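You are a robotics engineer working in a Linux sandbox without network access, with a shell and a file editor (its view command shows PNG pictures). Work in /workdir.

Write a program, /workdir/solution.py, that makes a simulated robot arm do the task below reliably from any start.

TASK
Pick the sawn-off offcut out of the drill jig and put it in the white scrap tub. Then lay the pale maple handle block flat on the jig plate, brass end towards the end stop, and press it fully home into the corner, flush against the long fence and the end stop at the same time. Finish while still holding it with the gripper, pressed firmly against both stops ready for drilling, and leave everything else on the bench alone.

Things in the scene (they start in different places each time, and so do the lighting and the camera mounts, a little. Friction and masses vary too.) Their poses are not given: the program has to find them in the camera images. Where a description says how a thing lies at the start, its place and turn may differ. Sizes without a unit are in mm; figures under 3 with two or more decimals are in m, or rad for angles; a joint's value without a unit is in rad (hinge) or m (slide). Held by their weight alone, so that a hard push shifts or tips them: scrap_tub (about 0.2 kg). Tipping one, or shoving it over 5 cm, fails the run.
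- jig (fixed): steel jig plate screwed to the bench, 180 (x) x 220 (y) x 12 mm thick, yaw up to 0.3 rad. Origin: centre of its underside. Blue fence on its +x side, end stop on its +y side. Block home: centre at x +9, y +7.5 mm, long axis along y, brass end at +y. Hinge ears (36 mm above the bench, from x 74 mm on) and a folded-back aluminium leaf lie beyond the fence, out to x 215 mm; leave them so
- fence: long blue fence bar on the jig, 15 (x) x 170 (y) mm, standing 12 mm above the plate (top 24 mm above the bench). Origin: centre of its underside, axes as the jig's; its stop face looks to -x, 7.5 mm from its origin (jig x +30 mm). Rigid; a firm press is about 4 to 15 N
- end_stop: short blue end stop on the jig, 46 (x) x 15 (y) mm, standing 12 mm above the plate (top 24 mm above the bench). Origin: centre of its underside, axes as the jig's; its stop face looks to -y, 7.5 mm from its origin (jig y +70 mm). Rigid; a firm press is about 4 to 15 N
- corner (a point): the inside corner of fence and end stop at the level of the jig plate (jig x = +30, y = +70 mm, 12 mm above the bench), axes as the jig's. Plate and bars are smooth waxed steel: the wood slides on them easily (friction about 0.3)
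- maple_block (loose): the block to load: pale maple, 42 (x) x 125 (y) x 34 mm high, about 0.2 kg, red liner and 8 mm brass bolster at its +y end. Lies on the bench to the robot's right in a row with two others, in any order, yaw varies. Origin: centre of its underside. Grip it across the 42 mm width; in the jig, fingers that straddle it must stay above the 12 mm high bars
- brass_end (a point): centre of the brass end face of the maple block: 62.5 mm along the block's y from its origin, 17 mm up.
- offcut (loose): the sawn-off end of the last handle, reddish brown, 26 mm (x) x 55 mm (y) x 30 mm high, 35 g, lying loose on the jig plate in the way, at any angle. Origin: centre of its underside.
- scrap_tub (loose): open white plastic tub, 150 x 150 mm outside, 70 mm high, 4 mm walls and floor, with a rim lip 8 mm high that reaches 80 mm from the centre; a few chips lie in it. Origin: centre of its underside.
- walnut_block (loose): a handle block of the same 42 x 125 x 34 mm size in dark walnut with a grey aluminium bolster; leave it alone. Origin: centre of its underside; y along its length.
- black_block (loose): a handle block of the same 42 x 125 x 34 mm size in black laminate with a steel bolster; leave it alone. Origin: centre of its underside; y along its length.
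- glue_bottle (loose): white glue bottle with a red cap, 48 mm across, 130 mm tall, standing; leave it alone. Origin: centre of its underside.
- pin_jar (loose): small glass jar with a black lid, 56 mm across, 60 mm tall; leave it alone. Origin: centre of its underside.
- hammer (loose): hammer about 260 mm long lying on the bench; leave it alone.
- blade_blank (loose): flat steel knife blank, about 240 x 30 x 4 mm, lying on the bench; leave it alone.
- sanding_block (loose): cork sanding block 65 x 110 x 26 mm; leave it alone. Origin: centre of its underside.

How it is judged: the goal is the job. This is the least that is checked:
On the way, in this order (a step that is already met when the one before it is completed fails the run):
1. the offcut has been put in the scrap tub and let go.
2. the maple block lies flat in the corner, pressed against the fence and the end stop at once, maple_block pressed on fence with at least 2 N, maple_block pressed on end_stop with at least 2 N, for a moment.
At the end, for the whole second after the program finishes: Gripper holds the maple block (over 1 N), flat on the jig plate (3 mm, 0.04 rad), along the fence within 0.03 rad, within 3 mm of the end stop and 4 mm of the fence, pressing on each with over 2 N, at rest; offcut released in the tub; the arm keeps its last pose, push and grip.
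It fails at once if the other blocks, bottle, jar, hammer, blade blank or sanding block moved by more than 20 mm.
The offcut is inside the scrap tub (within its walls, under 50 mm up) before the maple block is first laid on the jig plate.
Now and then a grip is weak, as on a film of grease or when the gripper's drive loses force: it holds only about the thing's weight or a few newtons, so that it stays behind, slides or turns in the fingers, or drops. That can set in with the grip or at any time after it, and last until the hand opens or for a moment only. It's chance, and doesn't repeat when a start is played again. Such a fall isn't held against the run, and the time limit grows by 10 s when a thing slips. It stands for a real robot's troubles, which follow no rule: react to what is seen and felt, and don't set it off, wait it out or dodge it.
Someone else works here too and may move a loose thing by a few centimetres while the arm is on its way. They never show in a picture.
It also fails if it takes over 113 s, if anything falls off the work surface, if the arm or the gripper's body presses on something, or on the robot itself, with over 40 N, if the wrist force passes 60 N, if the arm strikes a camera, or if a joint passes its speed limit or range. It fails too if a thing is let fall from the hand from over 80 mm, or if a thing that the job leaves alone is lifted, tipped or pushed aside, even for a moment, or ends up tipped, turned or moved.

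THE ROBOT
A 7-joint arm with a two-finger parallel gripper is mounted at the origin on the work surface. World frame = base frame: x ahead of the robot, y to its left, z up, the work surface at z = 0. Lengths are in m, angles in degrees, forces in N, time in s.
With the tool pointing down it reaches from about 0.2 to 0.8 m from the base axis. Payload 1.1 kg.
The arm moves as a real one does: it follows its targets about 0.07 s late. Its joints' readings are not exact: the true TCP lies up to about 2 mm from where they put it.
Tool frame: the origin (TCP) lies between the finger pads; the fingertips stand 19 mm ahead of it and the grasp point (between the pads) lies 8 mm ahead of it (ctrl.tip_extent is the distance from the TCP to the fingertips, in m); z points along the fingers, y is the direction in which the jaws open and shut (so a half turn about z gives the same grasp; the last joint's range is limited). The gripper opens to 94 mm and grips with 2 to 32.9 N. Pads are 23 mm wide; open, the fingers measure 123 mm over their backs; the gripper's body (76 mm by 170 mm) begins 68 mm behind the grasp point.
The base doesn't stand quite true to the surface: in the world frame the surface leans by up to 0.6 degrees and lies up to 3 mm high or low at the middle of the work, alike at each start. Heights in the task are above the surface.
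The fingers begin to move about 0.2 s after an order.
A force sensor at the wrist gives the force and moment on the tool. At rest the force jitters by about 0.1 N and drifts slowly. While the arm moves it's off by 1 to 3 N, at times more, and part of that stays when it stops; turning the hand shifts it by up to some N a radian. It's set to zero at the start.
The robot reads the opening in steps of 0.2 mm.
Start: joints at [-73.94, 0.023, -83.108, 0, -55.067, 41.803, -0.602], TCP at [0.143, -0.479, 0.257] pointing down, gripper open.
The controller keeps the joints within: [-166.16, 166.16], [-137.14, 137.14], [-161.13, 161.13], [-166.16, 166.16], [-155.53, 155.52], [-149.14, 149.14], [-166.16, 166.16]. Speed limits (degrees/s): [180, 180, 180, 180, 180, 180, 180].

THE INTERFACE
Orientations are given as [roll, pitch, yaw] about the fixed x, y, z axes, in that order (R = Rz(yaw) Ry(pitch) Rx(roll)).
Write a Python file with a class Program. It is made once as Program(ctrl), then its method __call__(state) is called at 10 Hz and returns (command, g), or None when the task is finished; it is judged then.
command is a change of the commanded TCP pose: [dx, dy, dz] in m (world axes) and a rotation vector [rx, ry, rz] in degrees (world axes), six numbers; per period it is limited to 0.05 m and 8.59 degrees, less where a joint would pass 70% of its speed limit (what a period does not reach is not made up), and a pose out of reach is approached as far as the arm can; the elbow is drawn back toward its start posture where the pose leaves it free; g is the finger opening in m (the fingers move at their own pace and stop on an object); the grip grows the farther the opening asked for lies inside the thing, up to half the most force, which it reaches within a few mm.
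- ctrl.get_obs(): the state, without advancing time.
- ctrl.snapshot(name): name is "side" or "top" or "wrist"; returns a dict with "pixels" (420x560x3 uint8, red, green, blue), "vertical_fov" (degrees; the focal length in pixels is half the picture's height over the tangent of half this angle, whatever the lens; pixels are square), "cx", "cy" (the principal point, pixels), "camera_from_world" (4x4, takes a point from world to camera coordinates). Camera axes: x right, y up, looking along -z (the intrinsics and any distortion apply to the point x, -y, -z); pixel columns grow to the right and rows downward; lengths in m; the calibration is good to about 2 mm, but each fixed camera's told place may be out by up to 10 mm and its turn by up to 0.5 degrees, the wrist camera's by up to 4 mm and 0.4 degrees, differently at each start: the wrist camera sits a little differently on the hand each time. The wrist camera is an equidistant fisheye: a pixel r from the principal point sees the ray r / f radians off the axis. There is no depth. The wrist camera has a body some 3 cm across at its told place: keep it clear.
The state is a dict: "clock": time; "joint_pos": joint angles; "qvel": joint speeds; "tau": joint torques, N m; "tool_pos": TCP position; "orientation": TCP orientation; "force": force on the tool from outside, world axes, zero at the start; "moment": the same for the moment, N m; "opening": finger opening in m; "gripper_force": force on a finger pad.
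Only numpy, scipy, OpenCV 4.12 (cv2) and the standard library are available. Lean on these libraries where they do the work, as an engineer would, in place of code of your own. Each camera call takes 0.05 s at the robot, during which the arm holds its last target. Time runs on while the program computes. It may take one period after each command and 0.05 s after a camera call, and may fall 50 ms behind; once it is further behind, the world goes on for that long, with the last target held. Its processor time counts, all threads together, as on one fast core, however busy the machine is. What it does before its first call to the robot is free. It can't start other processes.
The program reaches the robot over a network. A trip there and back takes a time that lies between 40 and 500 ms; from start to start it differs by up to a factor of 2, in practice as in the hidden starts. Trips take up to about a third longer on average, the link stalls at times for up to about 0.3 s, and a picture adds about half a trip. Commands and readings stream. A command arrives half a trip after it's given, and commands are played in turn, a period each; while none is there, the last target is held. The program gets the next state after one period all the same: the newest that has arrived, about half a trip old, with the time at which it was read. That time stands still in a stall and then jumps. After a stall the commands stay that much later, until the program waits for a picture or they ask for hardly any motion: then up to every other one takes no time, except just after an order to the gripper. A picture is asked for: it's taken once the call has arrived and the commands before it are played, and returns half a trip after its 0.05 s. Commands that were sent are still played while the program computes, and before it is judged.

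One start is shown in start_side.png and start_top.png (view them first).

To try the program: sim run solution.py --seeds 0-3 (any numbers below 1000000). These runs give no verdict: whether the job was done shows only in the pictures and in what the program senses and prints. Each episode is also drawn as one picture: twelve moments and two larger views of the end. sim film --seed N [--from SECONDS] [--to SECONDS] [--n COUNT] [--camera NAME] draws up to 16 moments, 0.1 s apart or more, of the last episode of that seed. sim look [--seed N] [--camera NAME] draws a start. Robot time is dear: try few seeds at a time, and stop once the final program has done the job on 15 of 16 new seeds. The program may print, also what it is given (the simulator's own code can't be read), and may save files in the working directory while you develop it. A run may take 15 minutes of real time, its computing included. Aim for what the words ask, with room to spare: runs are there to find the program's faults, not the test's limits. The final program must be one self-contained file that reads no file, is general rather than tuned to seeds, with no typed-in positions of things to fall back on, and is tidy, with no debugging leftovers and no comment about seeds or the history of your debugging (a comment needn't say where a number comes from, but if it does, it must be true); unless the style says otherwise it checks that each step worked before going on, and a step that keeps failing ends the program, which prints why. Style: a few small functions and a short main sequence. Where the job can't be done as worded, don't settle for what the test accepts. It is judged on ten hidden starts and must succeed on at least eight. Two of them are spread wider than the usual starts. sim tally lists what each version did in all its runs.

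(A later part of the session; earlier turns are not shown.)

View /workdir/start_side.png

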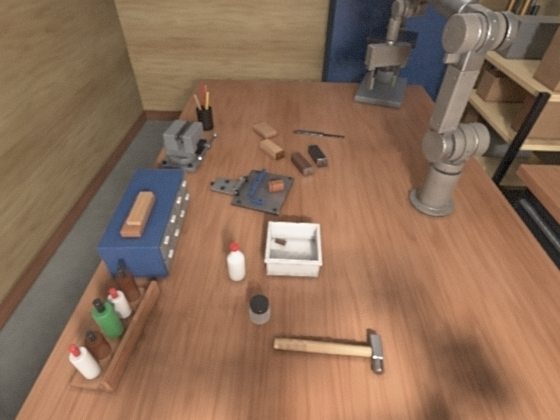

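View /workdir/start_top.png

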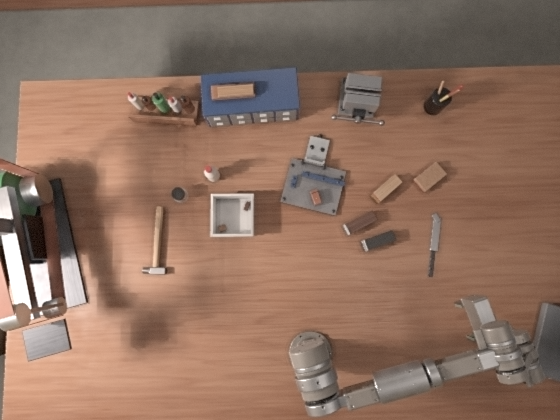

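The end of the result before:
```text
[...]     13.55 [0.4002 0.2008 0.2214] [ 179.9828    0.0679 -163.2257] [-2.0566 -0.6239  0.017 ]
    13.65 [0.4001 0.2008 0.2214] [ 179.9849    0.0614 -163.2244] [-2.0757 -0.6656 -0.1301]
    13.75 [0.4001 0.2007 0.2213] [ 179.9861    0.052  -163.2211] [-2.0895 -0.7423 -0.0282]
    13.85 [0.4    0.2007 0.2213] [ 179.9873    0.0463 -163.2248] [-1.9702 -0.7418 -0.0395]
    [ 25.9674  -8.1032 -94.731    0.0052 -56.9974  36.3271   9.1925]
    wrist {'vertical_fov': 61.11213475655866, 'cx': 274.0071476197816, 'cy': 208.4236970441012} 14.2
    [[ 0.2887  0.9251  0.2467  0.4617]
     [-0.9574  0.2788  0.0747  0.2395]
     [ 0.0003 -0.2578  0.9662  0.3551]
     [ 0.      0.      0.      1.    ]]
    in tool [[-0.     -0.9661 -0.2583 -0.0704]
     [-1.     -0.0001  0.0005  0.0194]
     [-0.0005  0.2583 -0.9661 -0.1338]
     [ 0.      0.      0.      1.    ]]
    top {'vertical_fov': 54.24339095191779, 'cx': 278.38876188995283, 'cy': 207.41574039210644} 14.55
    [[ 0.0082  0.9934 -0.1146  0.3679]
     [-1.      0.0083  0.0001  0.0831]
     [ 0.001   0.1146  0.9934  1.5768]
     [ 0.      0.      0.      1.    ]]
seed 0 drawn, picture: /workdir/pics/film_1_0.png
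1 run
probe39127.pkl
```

```bash
cd /workdir; python3 -c "
import cv2,numpy as np,pickle,glob
D=pickle.load(open(glob.glob('d/probe*')[0],'rb'))
I=[d[1]['pixels'][:,:,::-1] for d in D]
cv2.imwrite('m.png',np.vstack([np.hstack(I[3:6]),np.hstack(I[6:9])]))
cv2.imwrite('m2.png',cv2.resize(I[0][130:300,150:480],None,fx=5,fy=5,interpolation=cv2.INTER_CUBIC))"
```

View /workdir/m.png

View /workdir/m2.png

View /workdir/pics/film_1_0.png

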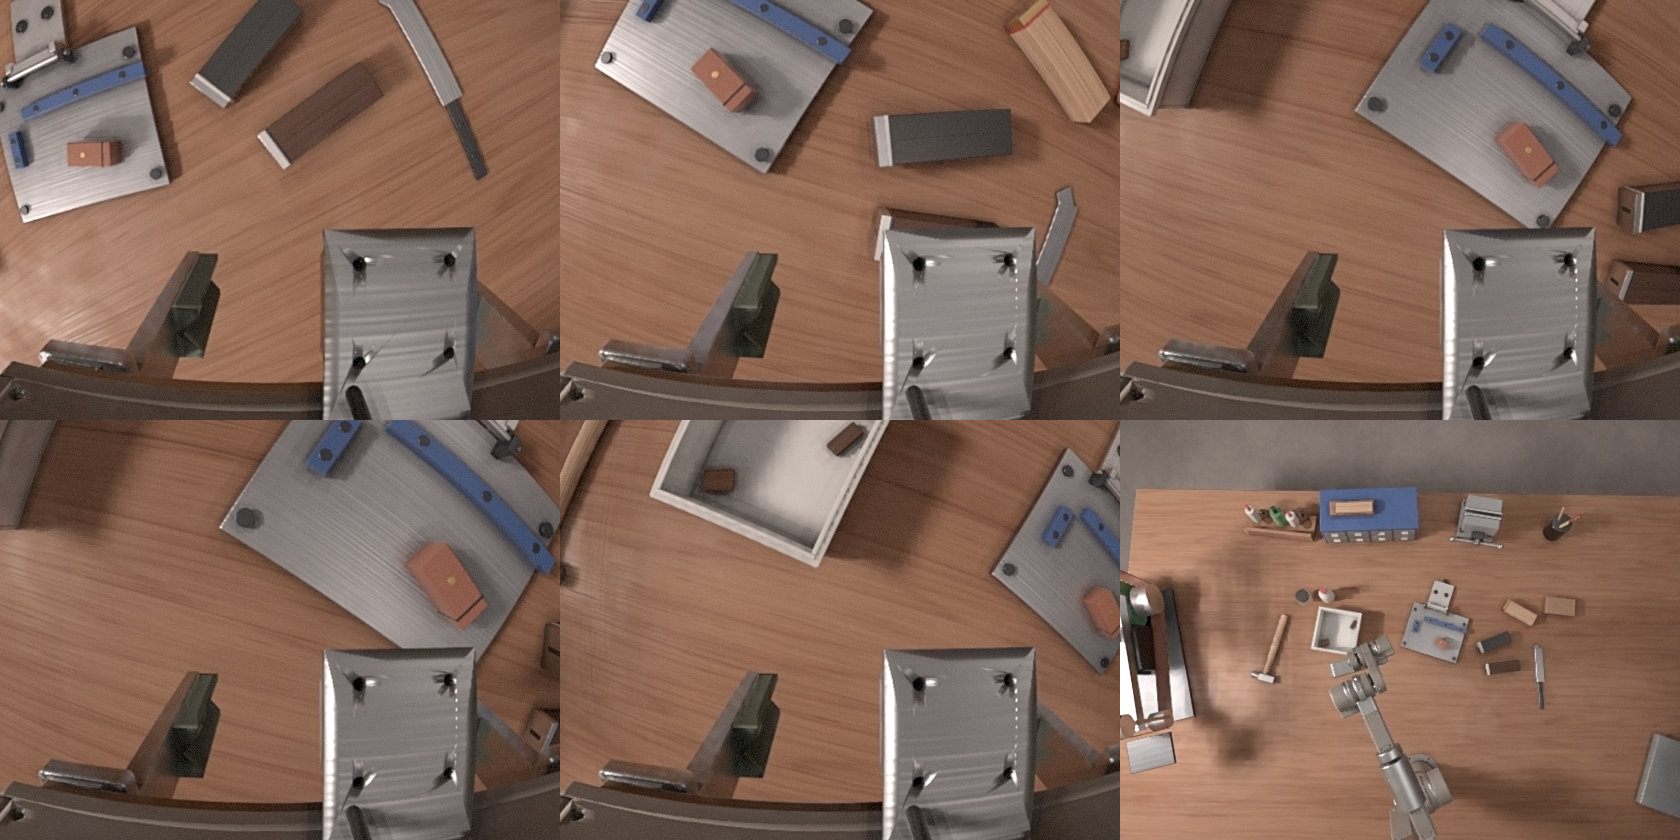

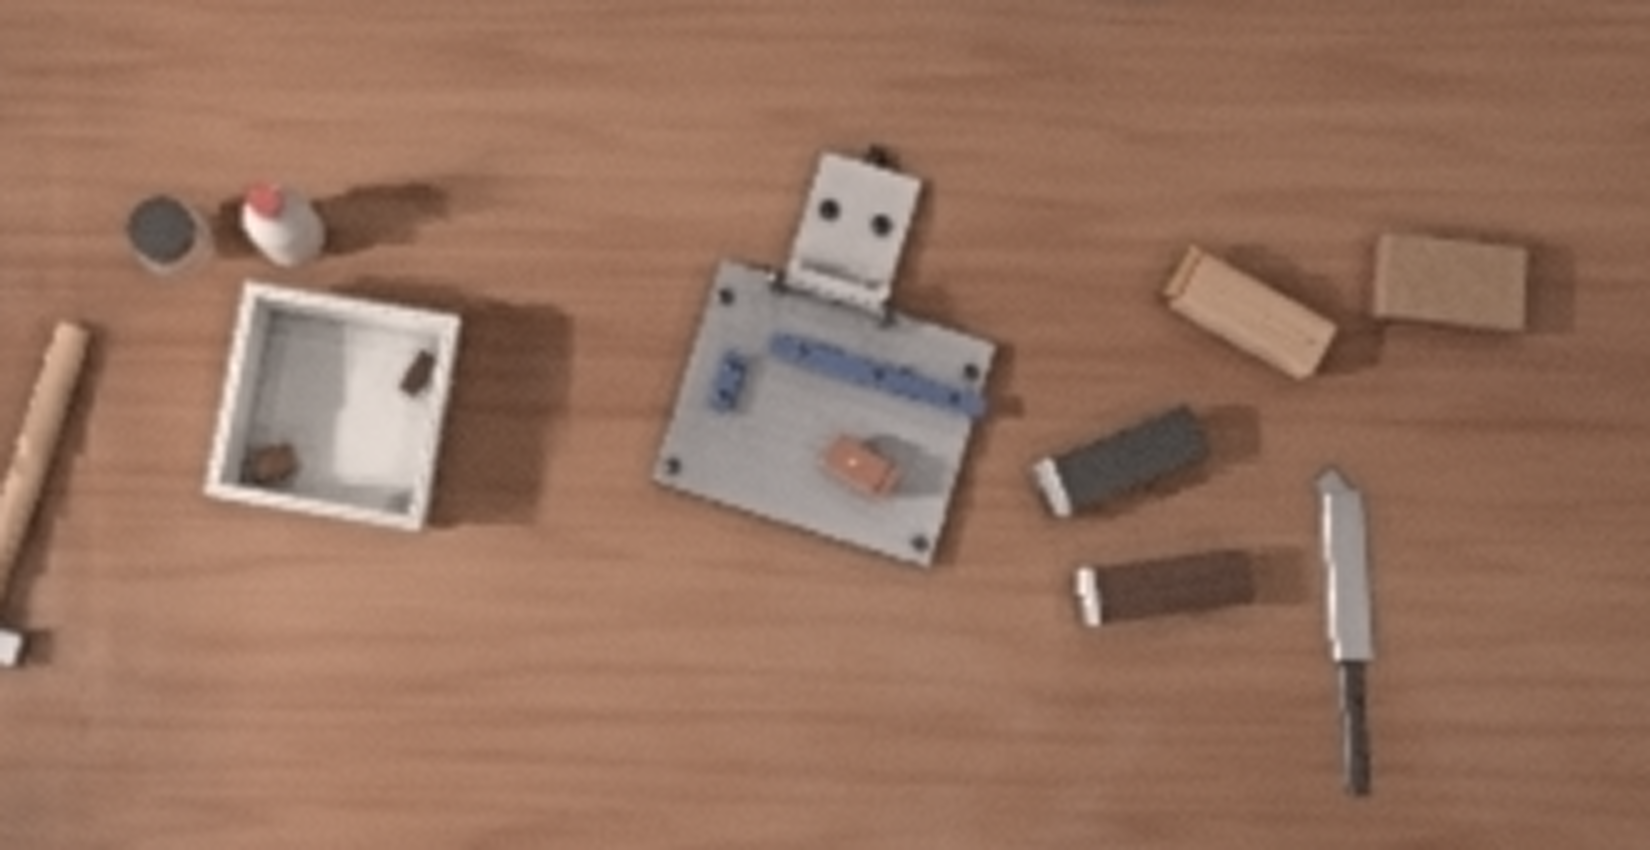

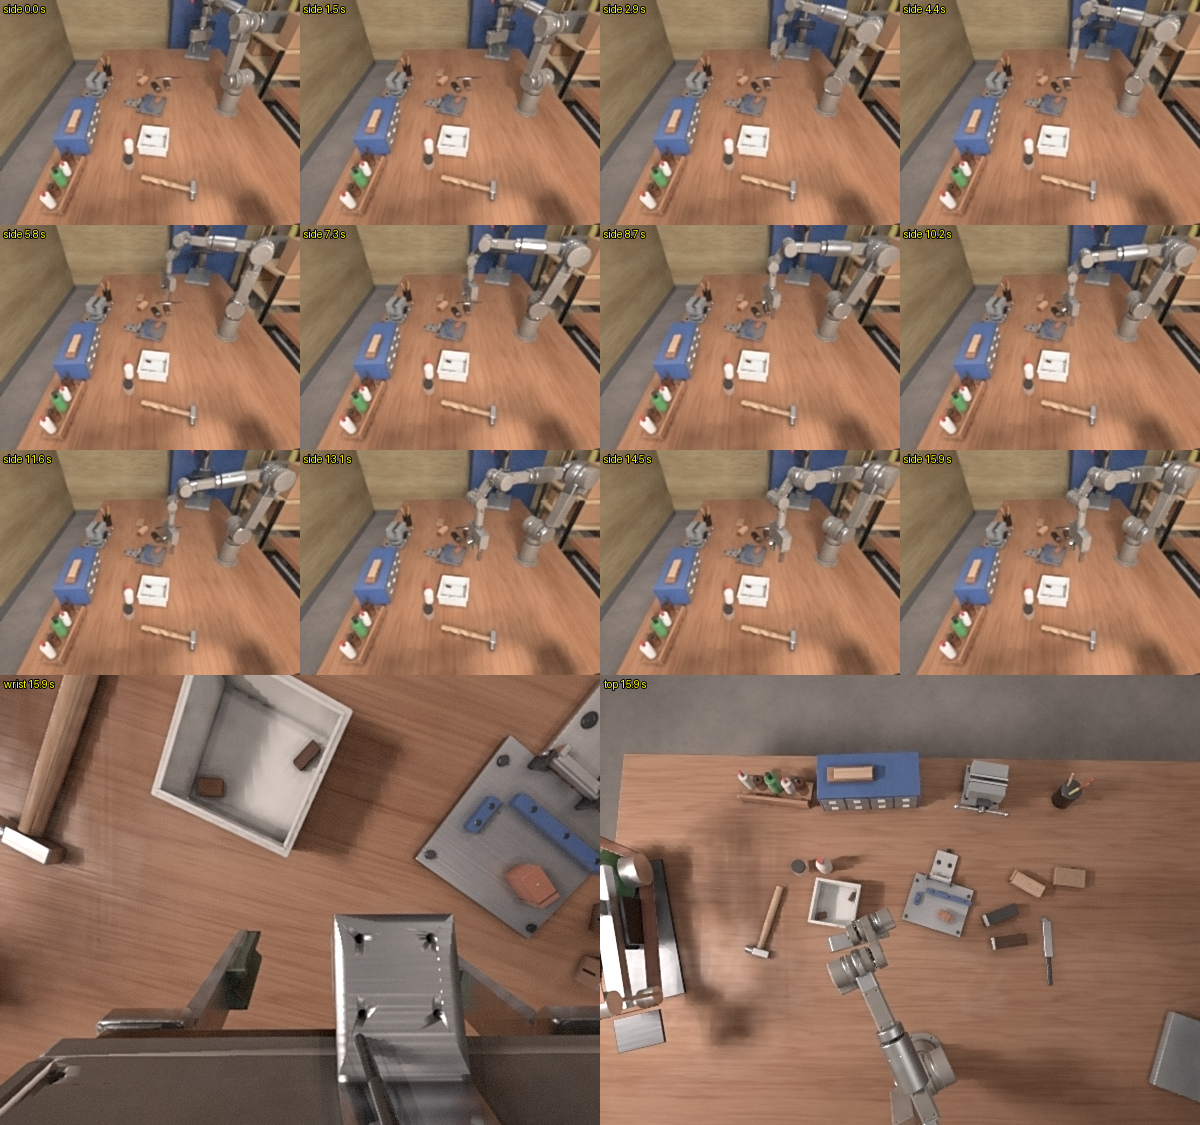

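```bash
cd /workdir; mkdir -p looks; time for s in $(seq 0 35); do p=$(sim look --seed $s --camera top | awk '{print $2}'); mv $p looks/top_$s.png; done; python3 -c "
import cv2,numpy as np
I=[cv2.imread(f'looks/top_{i}.png')[110:320,140:480] for i in range(36)]
cv2.imwrite('m.png',np.vstack([np.hstack(I[r*6:r*6+6]) for r in range(6)]))"
```

View /workdir/m.png

```text

real	0m49.822s
user	0m1.154s
sys	0m0.282s
```

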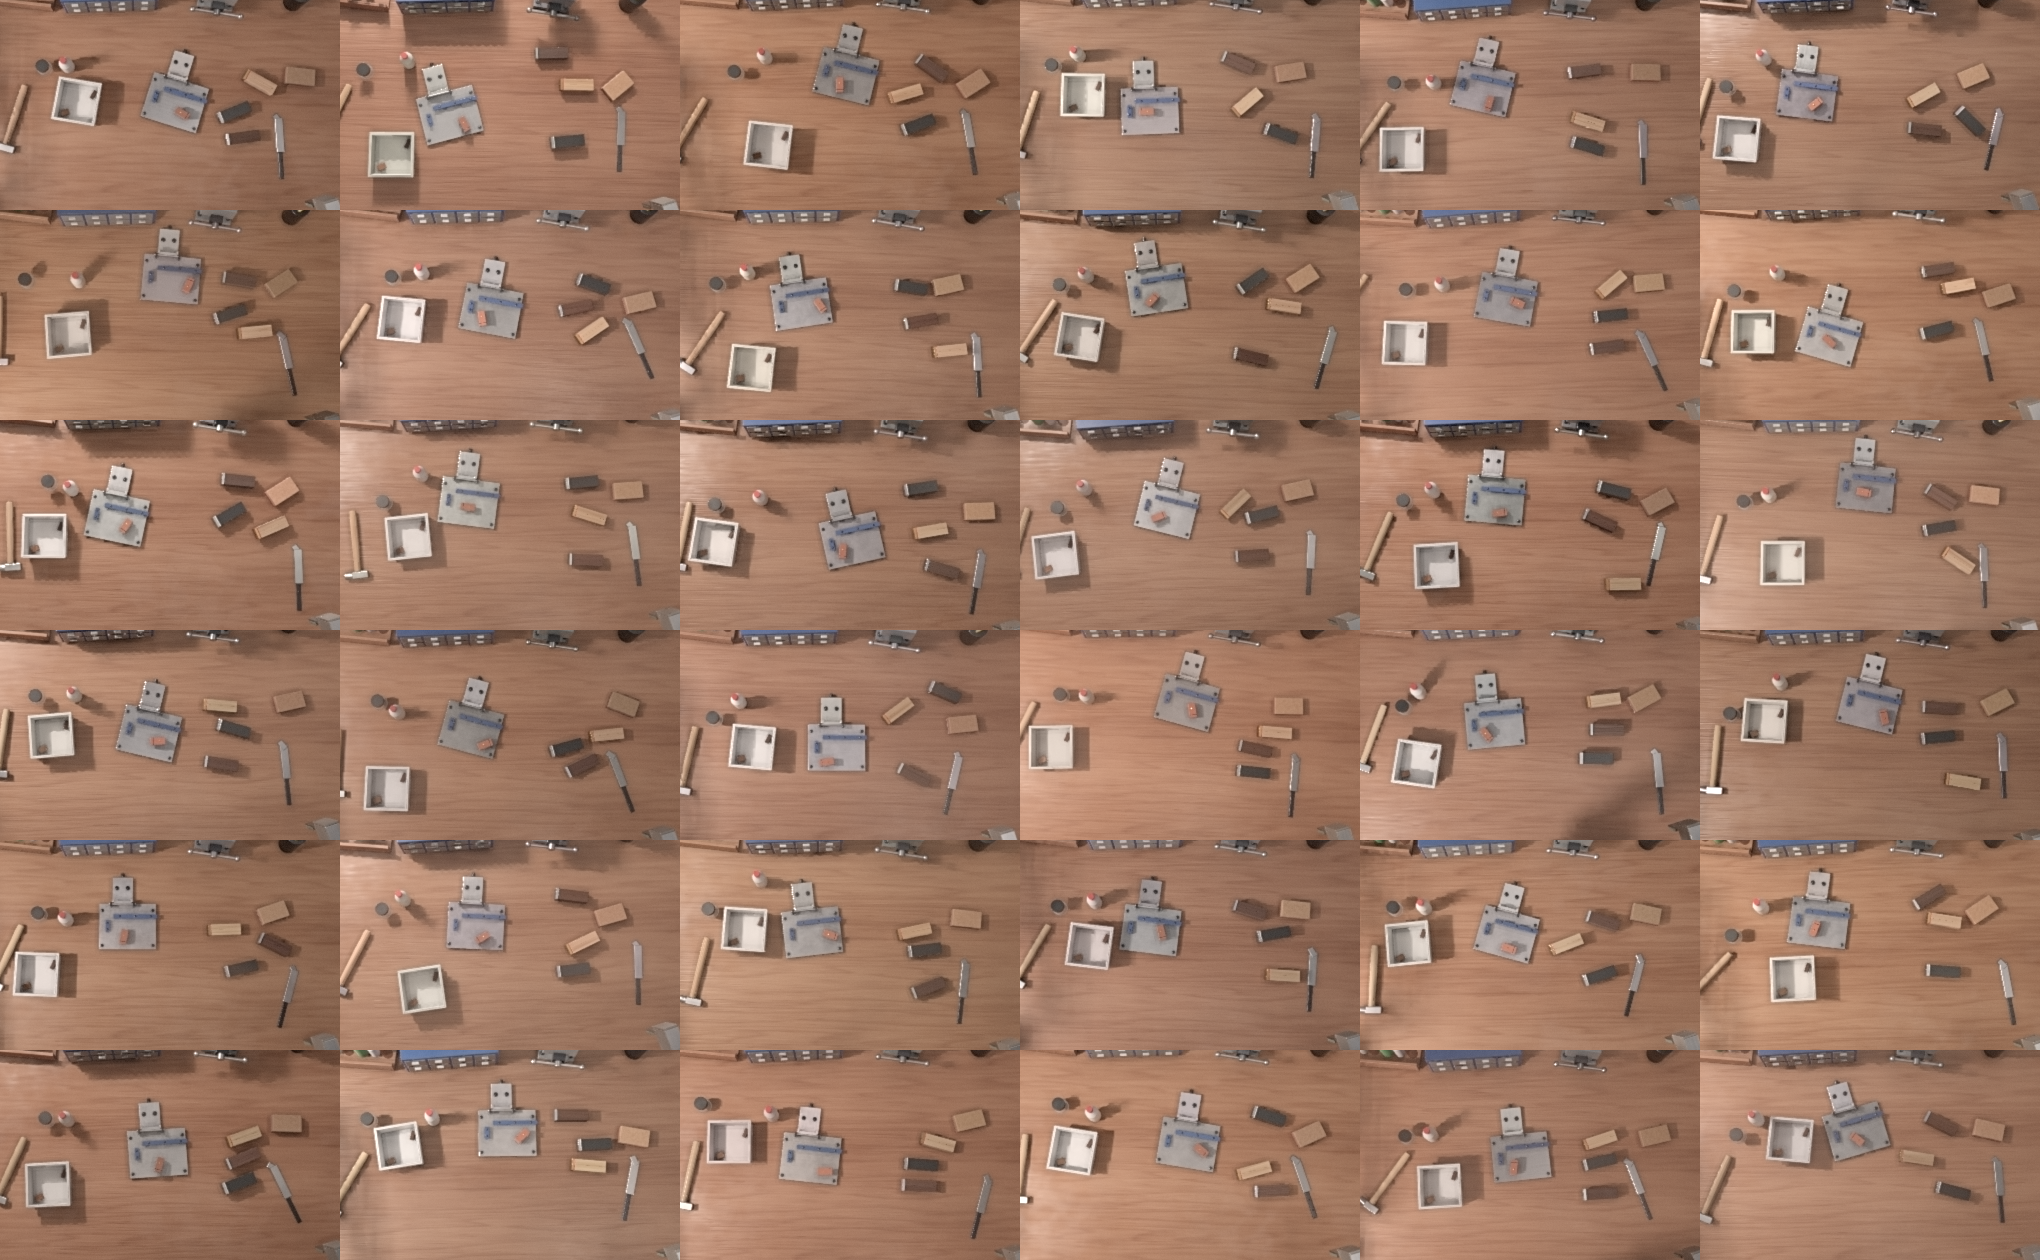

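```bash
cd /workdir; cat > t1.py <<'E'
import cv2,numpy as np,pickle,glob
D=pickle.load(open(glob.glob('d/probe*')[0],'rb'))
def proj(s,P,fish):
    T=s['camera_from_world'];q=P@T[:3,:3].T+T[:3,3];x,y,z=q[...,0],-q[...,1],-q[...,2]
    f=210/np.tan(np.radians(s['vertical_fov'])/2)
    r=np.hypot(x,y)+1e-9;k=np.arctan2(r,z)/r if fish else 1/z
    return (s['cx']+f*k*x).astype('f4'),(s['cy']+f*k*y).astype('f4')
def ortho(s,c,yaw,z,half,res,fish):
    a=np.arange(-half,half,res);X,Y=np.meshgrid(a,-a)
    P=np.stack([c[0]+X*np.cos(yaw)-Y*np.sin(yaw),c[1]+X*np.sin(yaw)+Y*np.cos(yaw),X*0+z],-1)
    return cv2.remap(s['pixels'],*proj(s,P,fish),cv2.INTER_CUBIC)[:,:,::-1]
o=[ortho(D[i][1],(0.53,-0.055),-0.29,0.024,0.15,0.0004,D[i][0]=='wrist').copy() for i in (0,3,5,6)]
for m in o:
    for k in range(0,750,125): m[k,:]=m[k,:]//2; m[:,k]=m[:,k]//2
cv2.imwrite('m.png',np.vstack([np.hstack(o[:2]),np.hstack(o[2:])]))
cv2.imwrite('m2.png',cv2.resize(D[6][1]['pixels'][200:,:,::-1],None,fx=3,fy=3,interpolation=cv2.INTER_CUBIC))
E
python3 t1.py
```

View /workdir/m.png

View /workdir/m2.png

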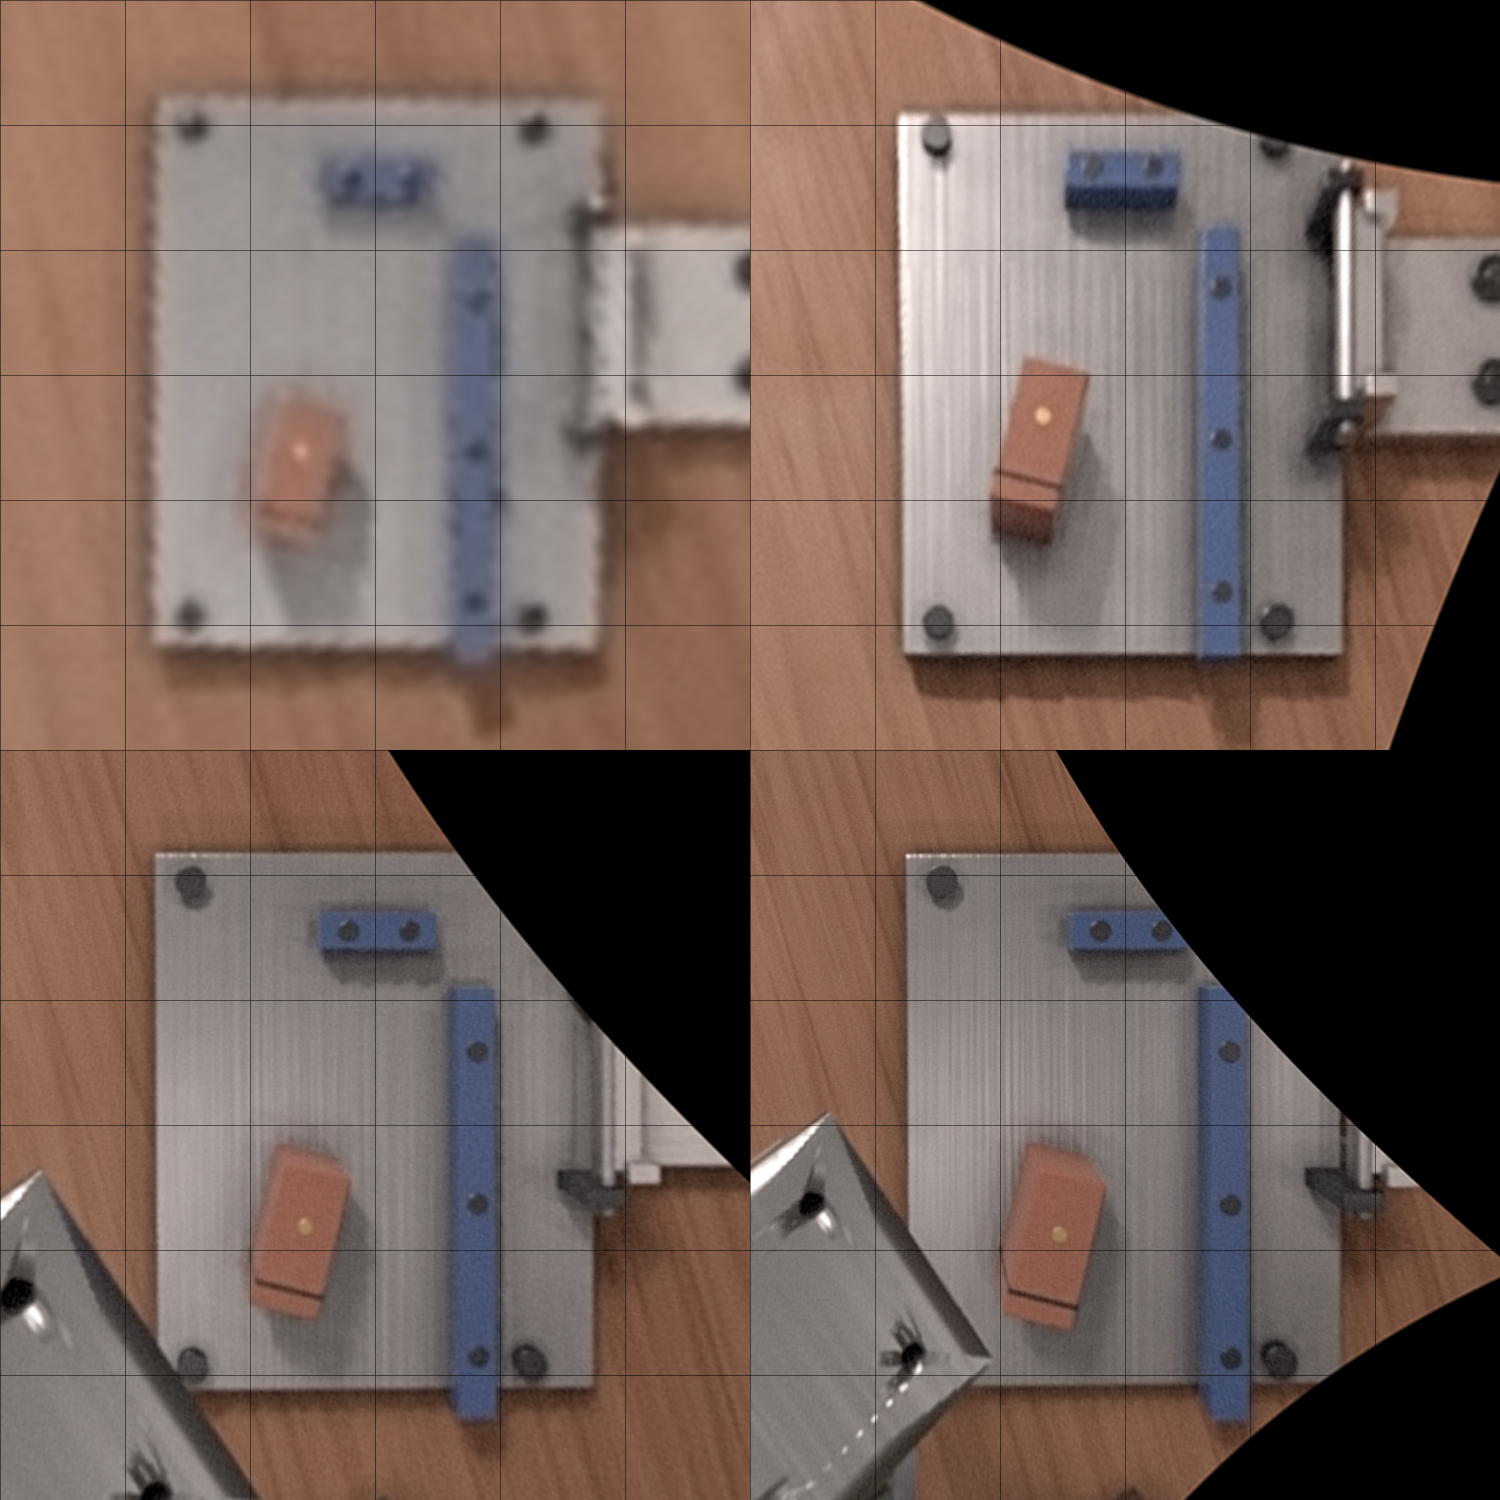

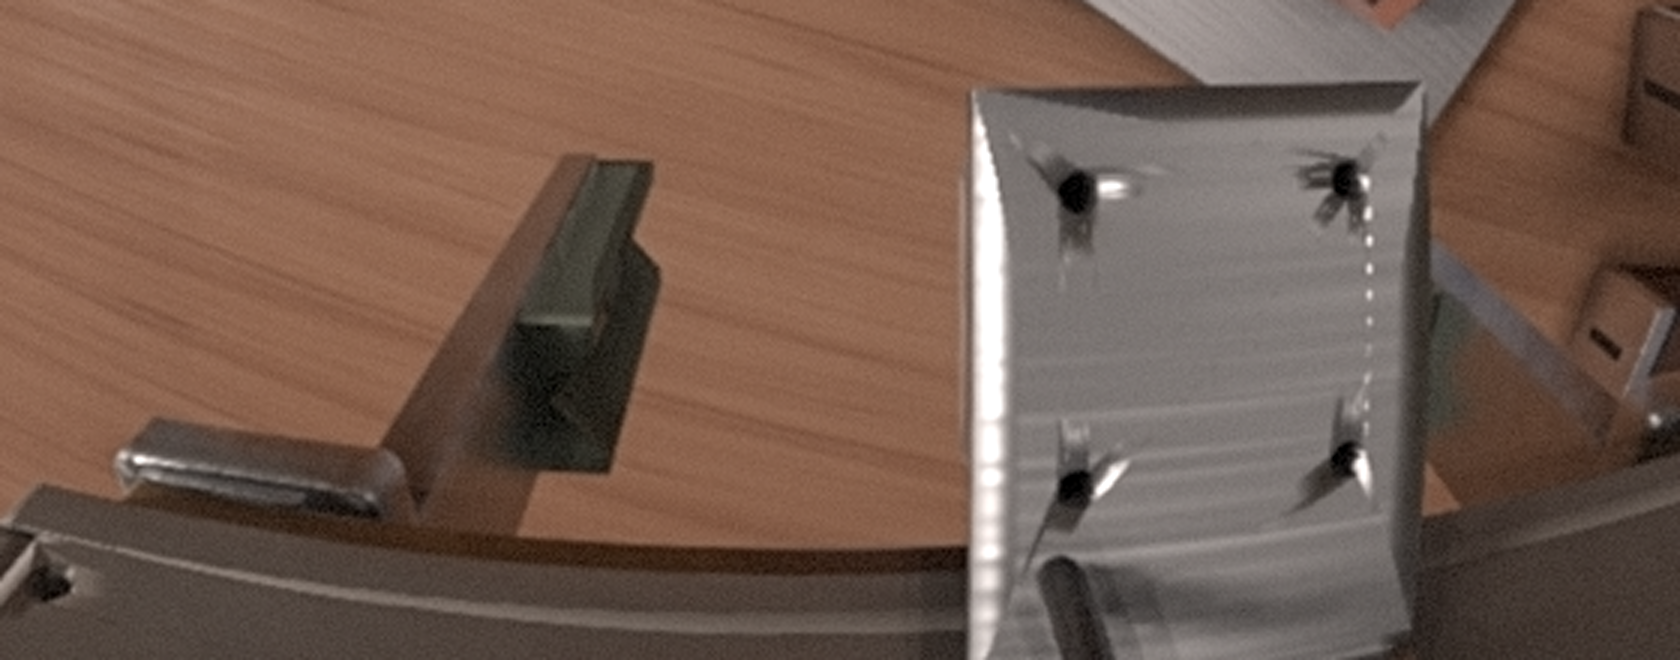

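```bash
cd /workdir; cat > vis.py <<'E'
from collections import namedtuple

import cv2
import numpy as np
from scipy.optimize import minimize
from scipy.spatial.transform import Rotation

cv2.setNumThreads(1)

Face = namedtuple("Face", "x y width length height colour")

STEEL, BLUE, WHITE = (0.0, -0.50, 0.12), (-0.3, -1.05, 0.10), (0.45, -0.45, 0.15)
JIG = [Face(0, 0, 0.180, 0.220, 0.012, STEEL),
       Face(0.0375, -0.030, 0.015, 0.170, 0.024, BLUE),
       Face(0, 0.0775, 0.046, 0.015, 0.024, BLUE)]
TUB = [Face(0, 0, 0.160, 0.160, 0.070, WHITE)]
OFFCUT = [Face(0, 0, 0.026, 0.055, 0.030, (0.0, 0.1, -0.05))]
MAPLE = [Face(0, 0, 0.042, 0.125, 0.034, (0.2, 0.0, 0.09))]
WALNUT = [Face(0, 0, 0.042, 0.125, 0.034, (-0.45, -0.15, 0.0))]
BLACK = [Face(0, 0, 0.042, 0.125, 0.034, (-0.55, -0.45, 0.10))]
CORK = [Face(0, 0, 0.065, 0.110, 0.026, (0.05, 0.0, 0.05))]
COLOUR_SPREAD = np.float32([0.25, 0.15, 0.05])


def place(pose, x, y, z=0.0):
    c, s = np.cos(pose[3]), np.sin(pose[3])
    return np.stack(np.broadcast_arrays(pose[0] + c * x - s * y, pose[1] + s * x + c * y, pose[2] + z), -1)


class View:
    def __init__(self, shot, fisheye, shift=np.zeros(3)):
        self.shot, self.fisheye, self.shift = shot, fisheye, shift
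        r, g, b = cv2.split(cv2.GaussianBlur(np.log(shot["pixels"].astype(np.float32) + 8), (0, 0), 0.7))
        image = cv2.merge([(r + g + b) / 3, r - b, g - (r + b) / 2])
        some = image[::4, ::4].reshape(-1, 3)
        self.bench = np.median(some[some[:, 1] > 0.3], axis=0)
        self.image = image - self.bench

    def sample(self, points):
        T = self.shot["camera_from_world"]
        q = ((points - self.shift) @ T[:3, :3].T + T[:3, 3]).astype(np.float32)
        x, y, z = q[..., 0], -q[..., 1], -q[..., 2]
        r = np.hypot(x, y) + 1e-9
        f = len(self.image) / 2 / float(np.tan(np.radians(self.shot["vertical_fov"]) / 2))
        k = f * (np.arctan2(r, z) / r if self.fisheye else 1 / z)
        return cv2.remap(self.image, float(self.shot["cx"]) + k * x, float(self.shot["cy"]) + k * y, cv2.INTER_LINEAR,
                         borderValue=(np.nan,) * 3)
E
cat > t2.py <<'E'
from vis import *
import pickle,glob
D=pickle.load(open(glob.glob('d/probe*')[0],'rb'))
np.set_printoptions(precision=2,suppress=True)
v=View(D[0][1],False);print(v.bench)
for n,(x,y) in dict(maple=(1250,310),cork=(1450,285),black=(1130,455),wal=(1170,590),off=(870,475),plate=(760,460),fence=(840,360),rim=(330,505),tub=(370,430)).items(): print(n,v.image[130+y//5,150+x//5])
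v=View(D[4][1],True);print(v.bench)
for n,(x,y) in dict(maple=(500,60),black=(390,135),off=(160,65),plate=(110,70),plate2=(230,70),fence=(240,28),liner=(462,24),brass=(470,10),b=(100,200),b2=(400,50)).items(): print(n,v.image[y,x])
v=View(D[7][1],True);print(v.bench)
for n,(x,y) in dict(off=(540,185),plate=(480,150),fence=(540,110),rim=(170,103),tub=(230,40)).items(): print(n,v.image[y,x])
rows=[]
for im in [D[4][1],D[3][1],D[0][1]]:
    v=View(im,True); rows.append(np.hstack([np.clip(128+v.image[...,k]*s,0,255) for k,s in enumerate((200,300,900))]))
cv2.imwrite('m.png',np.vstack(rows))
E
python3 t2.py
```

View /workdir/m.png

```text
[ 4.78  0.49 -0.04]
maple [ 0.26 -0.11  0.03]
cork [ 0.04 -0.08  0.03]
black [-0.43 -0.4   0.04]
wal [-0.42 -0.08 -0.02]
off [ 0.08 -0.04 -0.05]
plate [ 0.3  -0.44  0.03]
fence [-0.03 -0.76 -0.02]
rim [ 0.57 -0.37  0.03]
tub [ 0.63 -0.41  0.04]
[ 4.74  0.53 -0.05]
maple [ 0.23 -0.1   0.03]
black [-0.45 -0.42  0.02]
off [ 0.06  0.02 -0.06]
plate [ 0.47 -0.46  0.03]
plate2 [ 0.26 -0.46  0.03]
fence [-0.08 -0.97 -0.03]
liner [-0.14  0.25 -0.01]
brass [ 0.2  -0.01  0.09]
b [ 0.17 -0.07  0.  ]
b2 [-0.11  0.06 -0.01]
[ 4.72  0.53 -0.05]
off [-0.02  0.05 -0.07]
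plate [ 0.17 -0.46  0.03]
fence [-0.47 -0.95 -0.03]
rim [ 0.5  -0.42  0.04]
tub [ 0.55 -0.43  0.04]
[ WARN:0@0.362] global loadsave.cpp:1063 imwrite_ Unsupported depth image for selected encoder is fallbacked to CV_8U.
```

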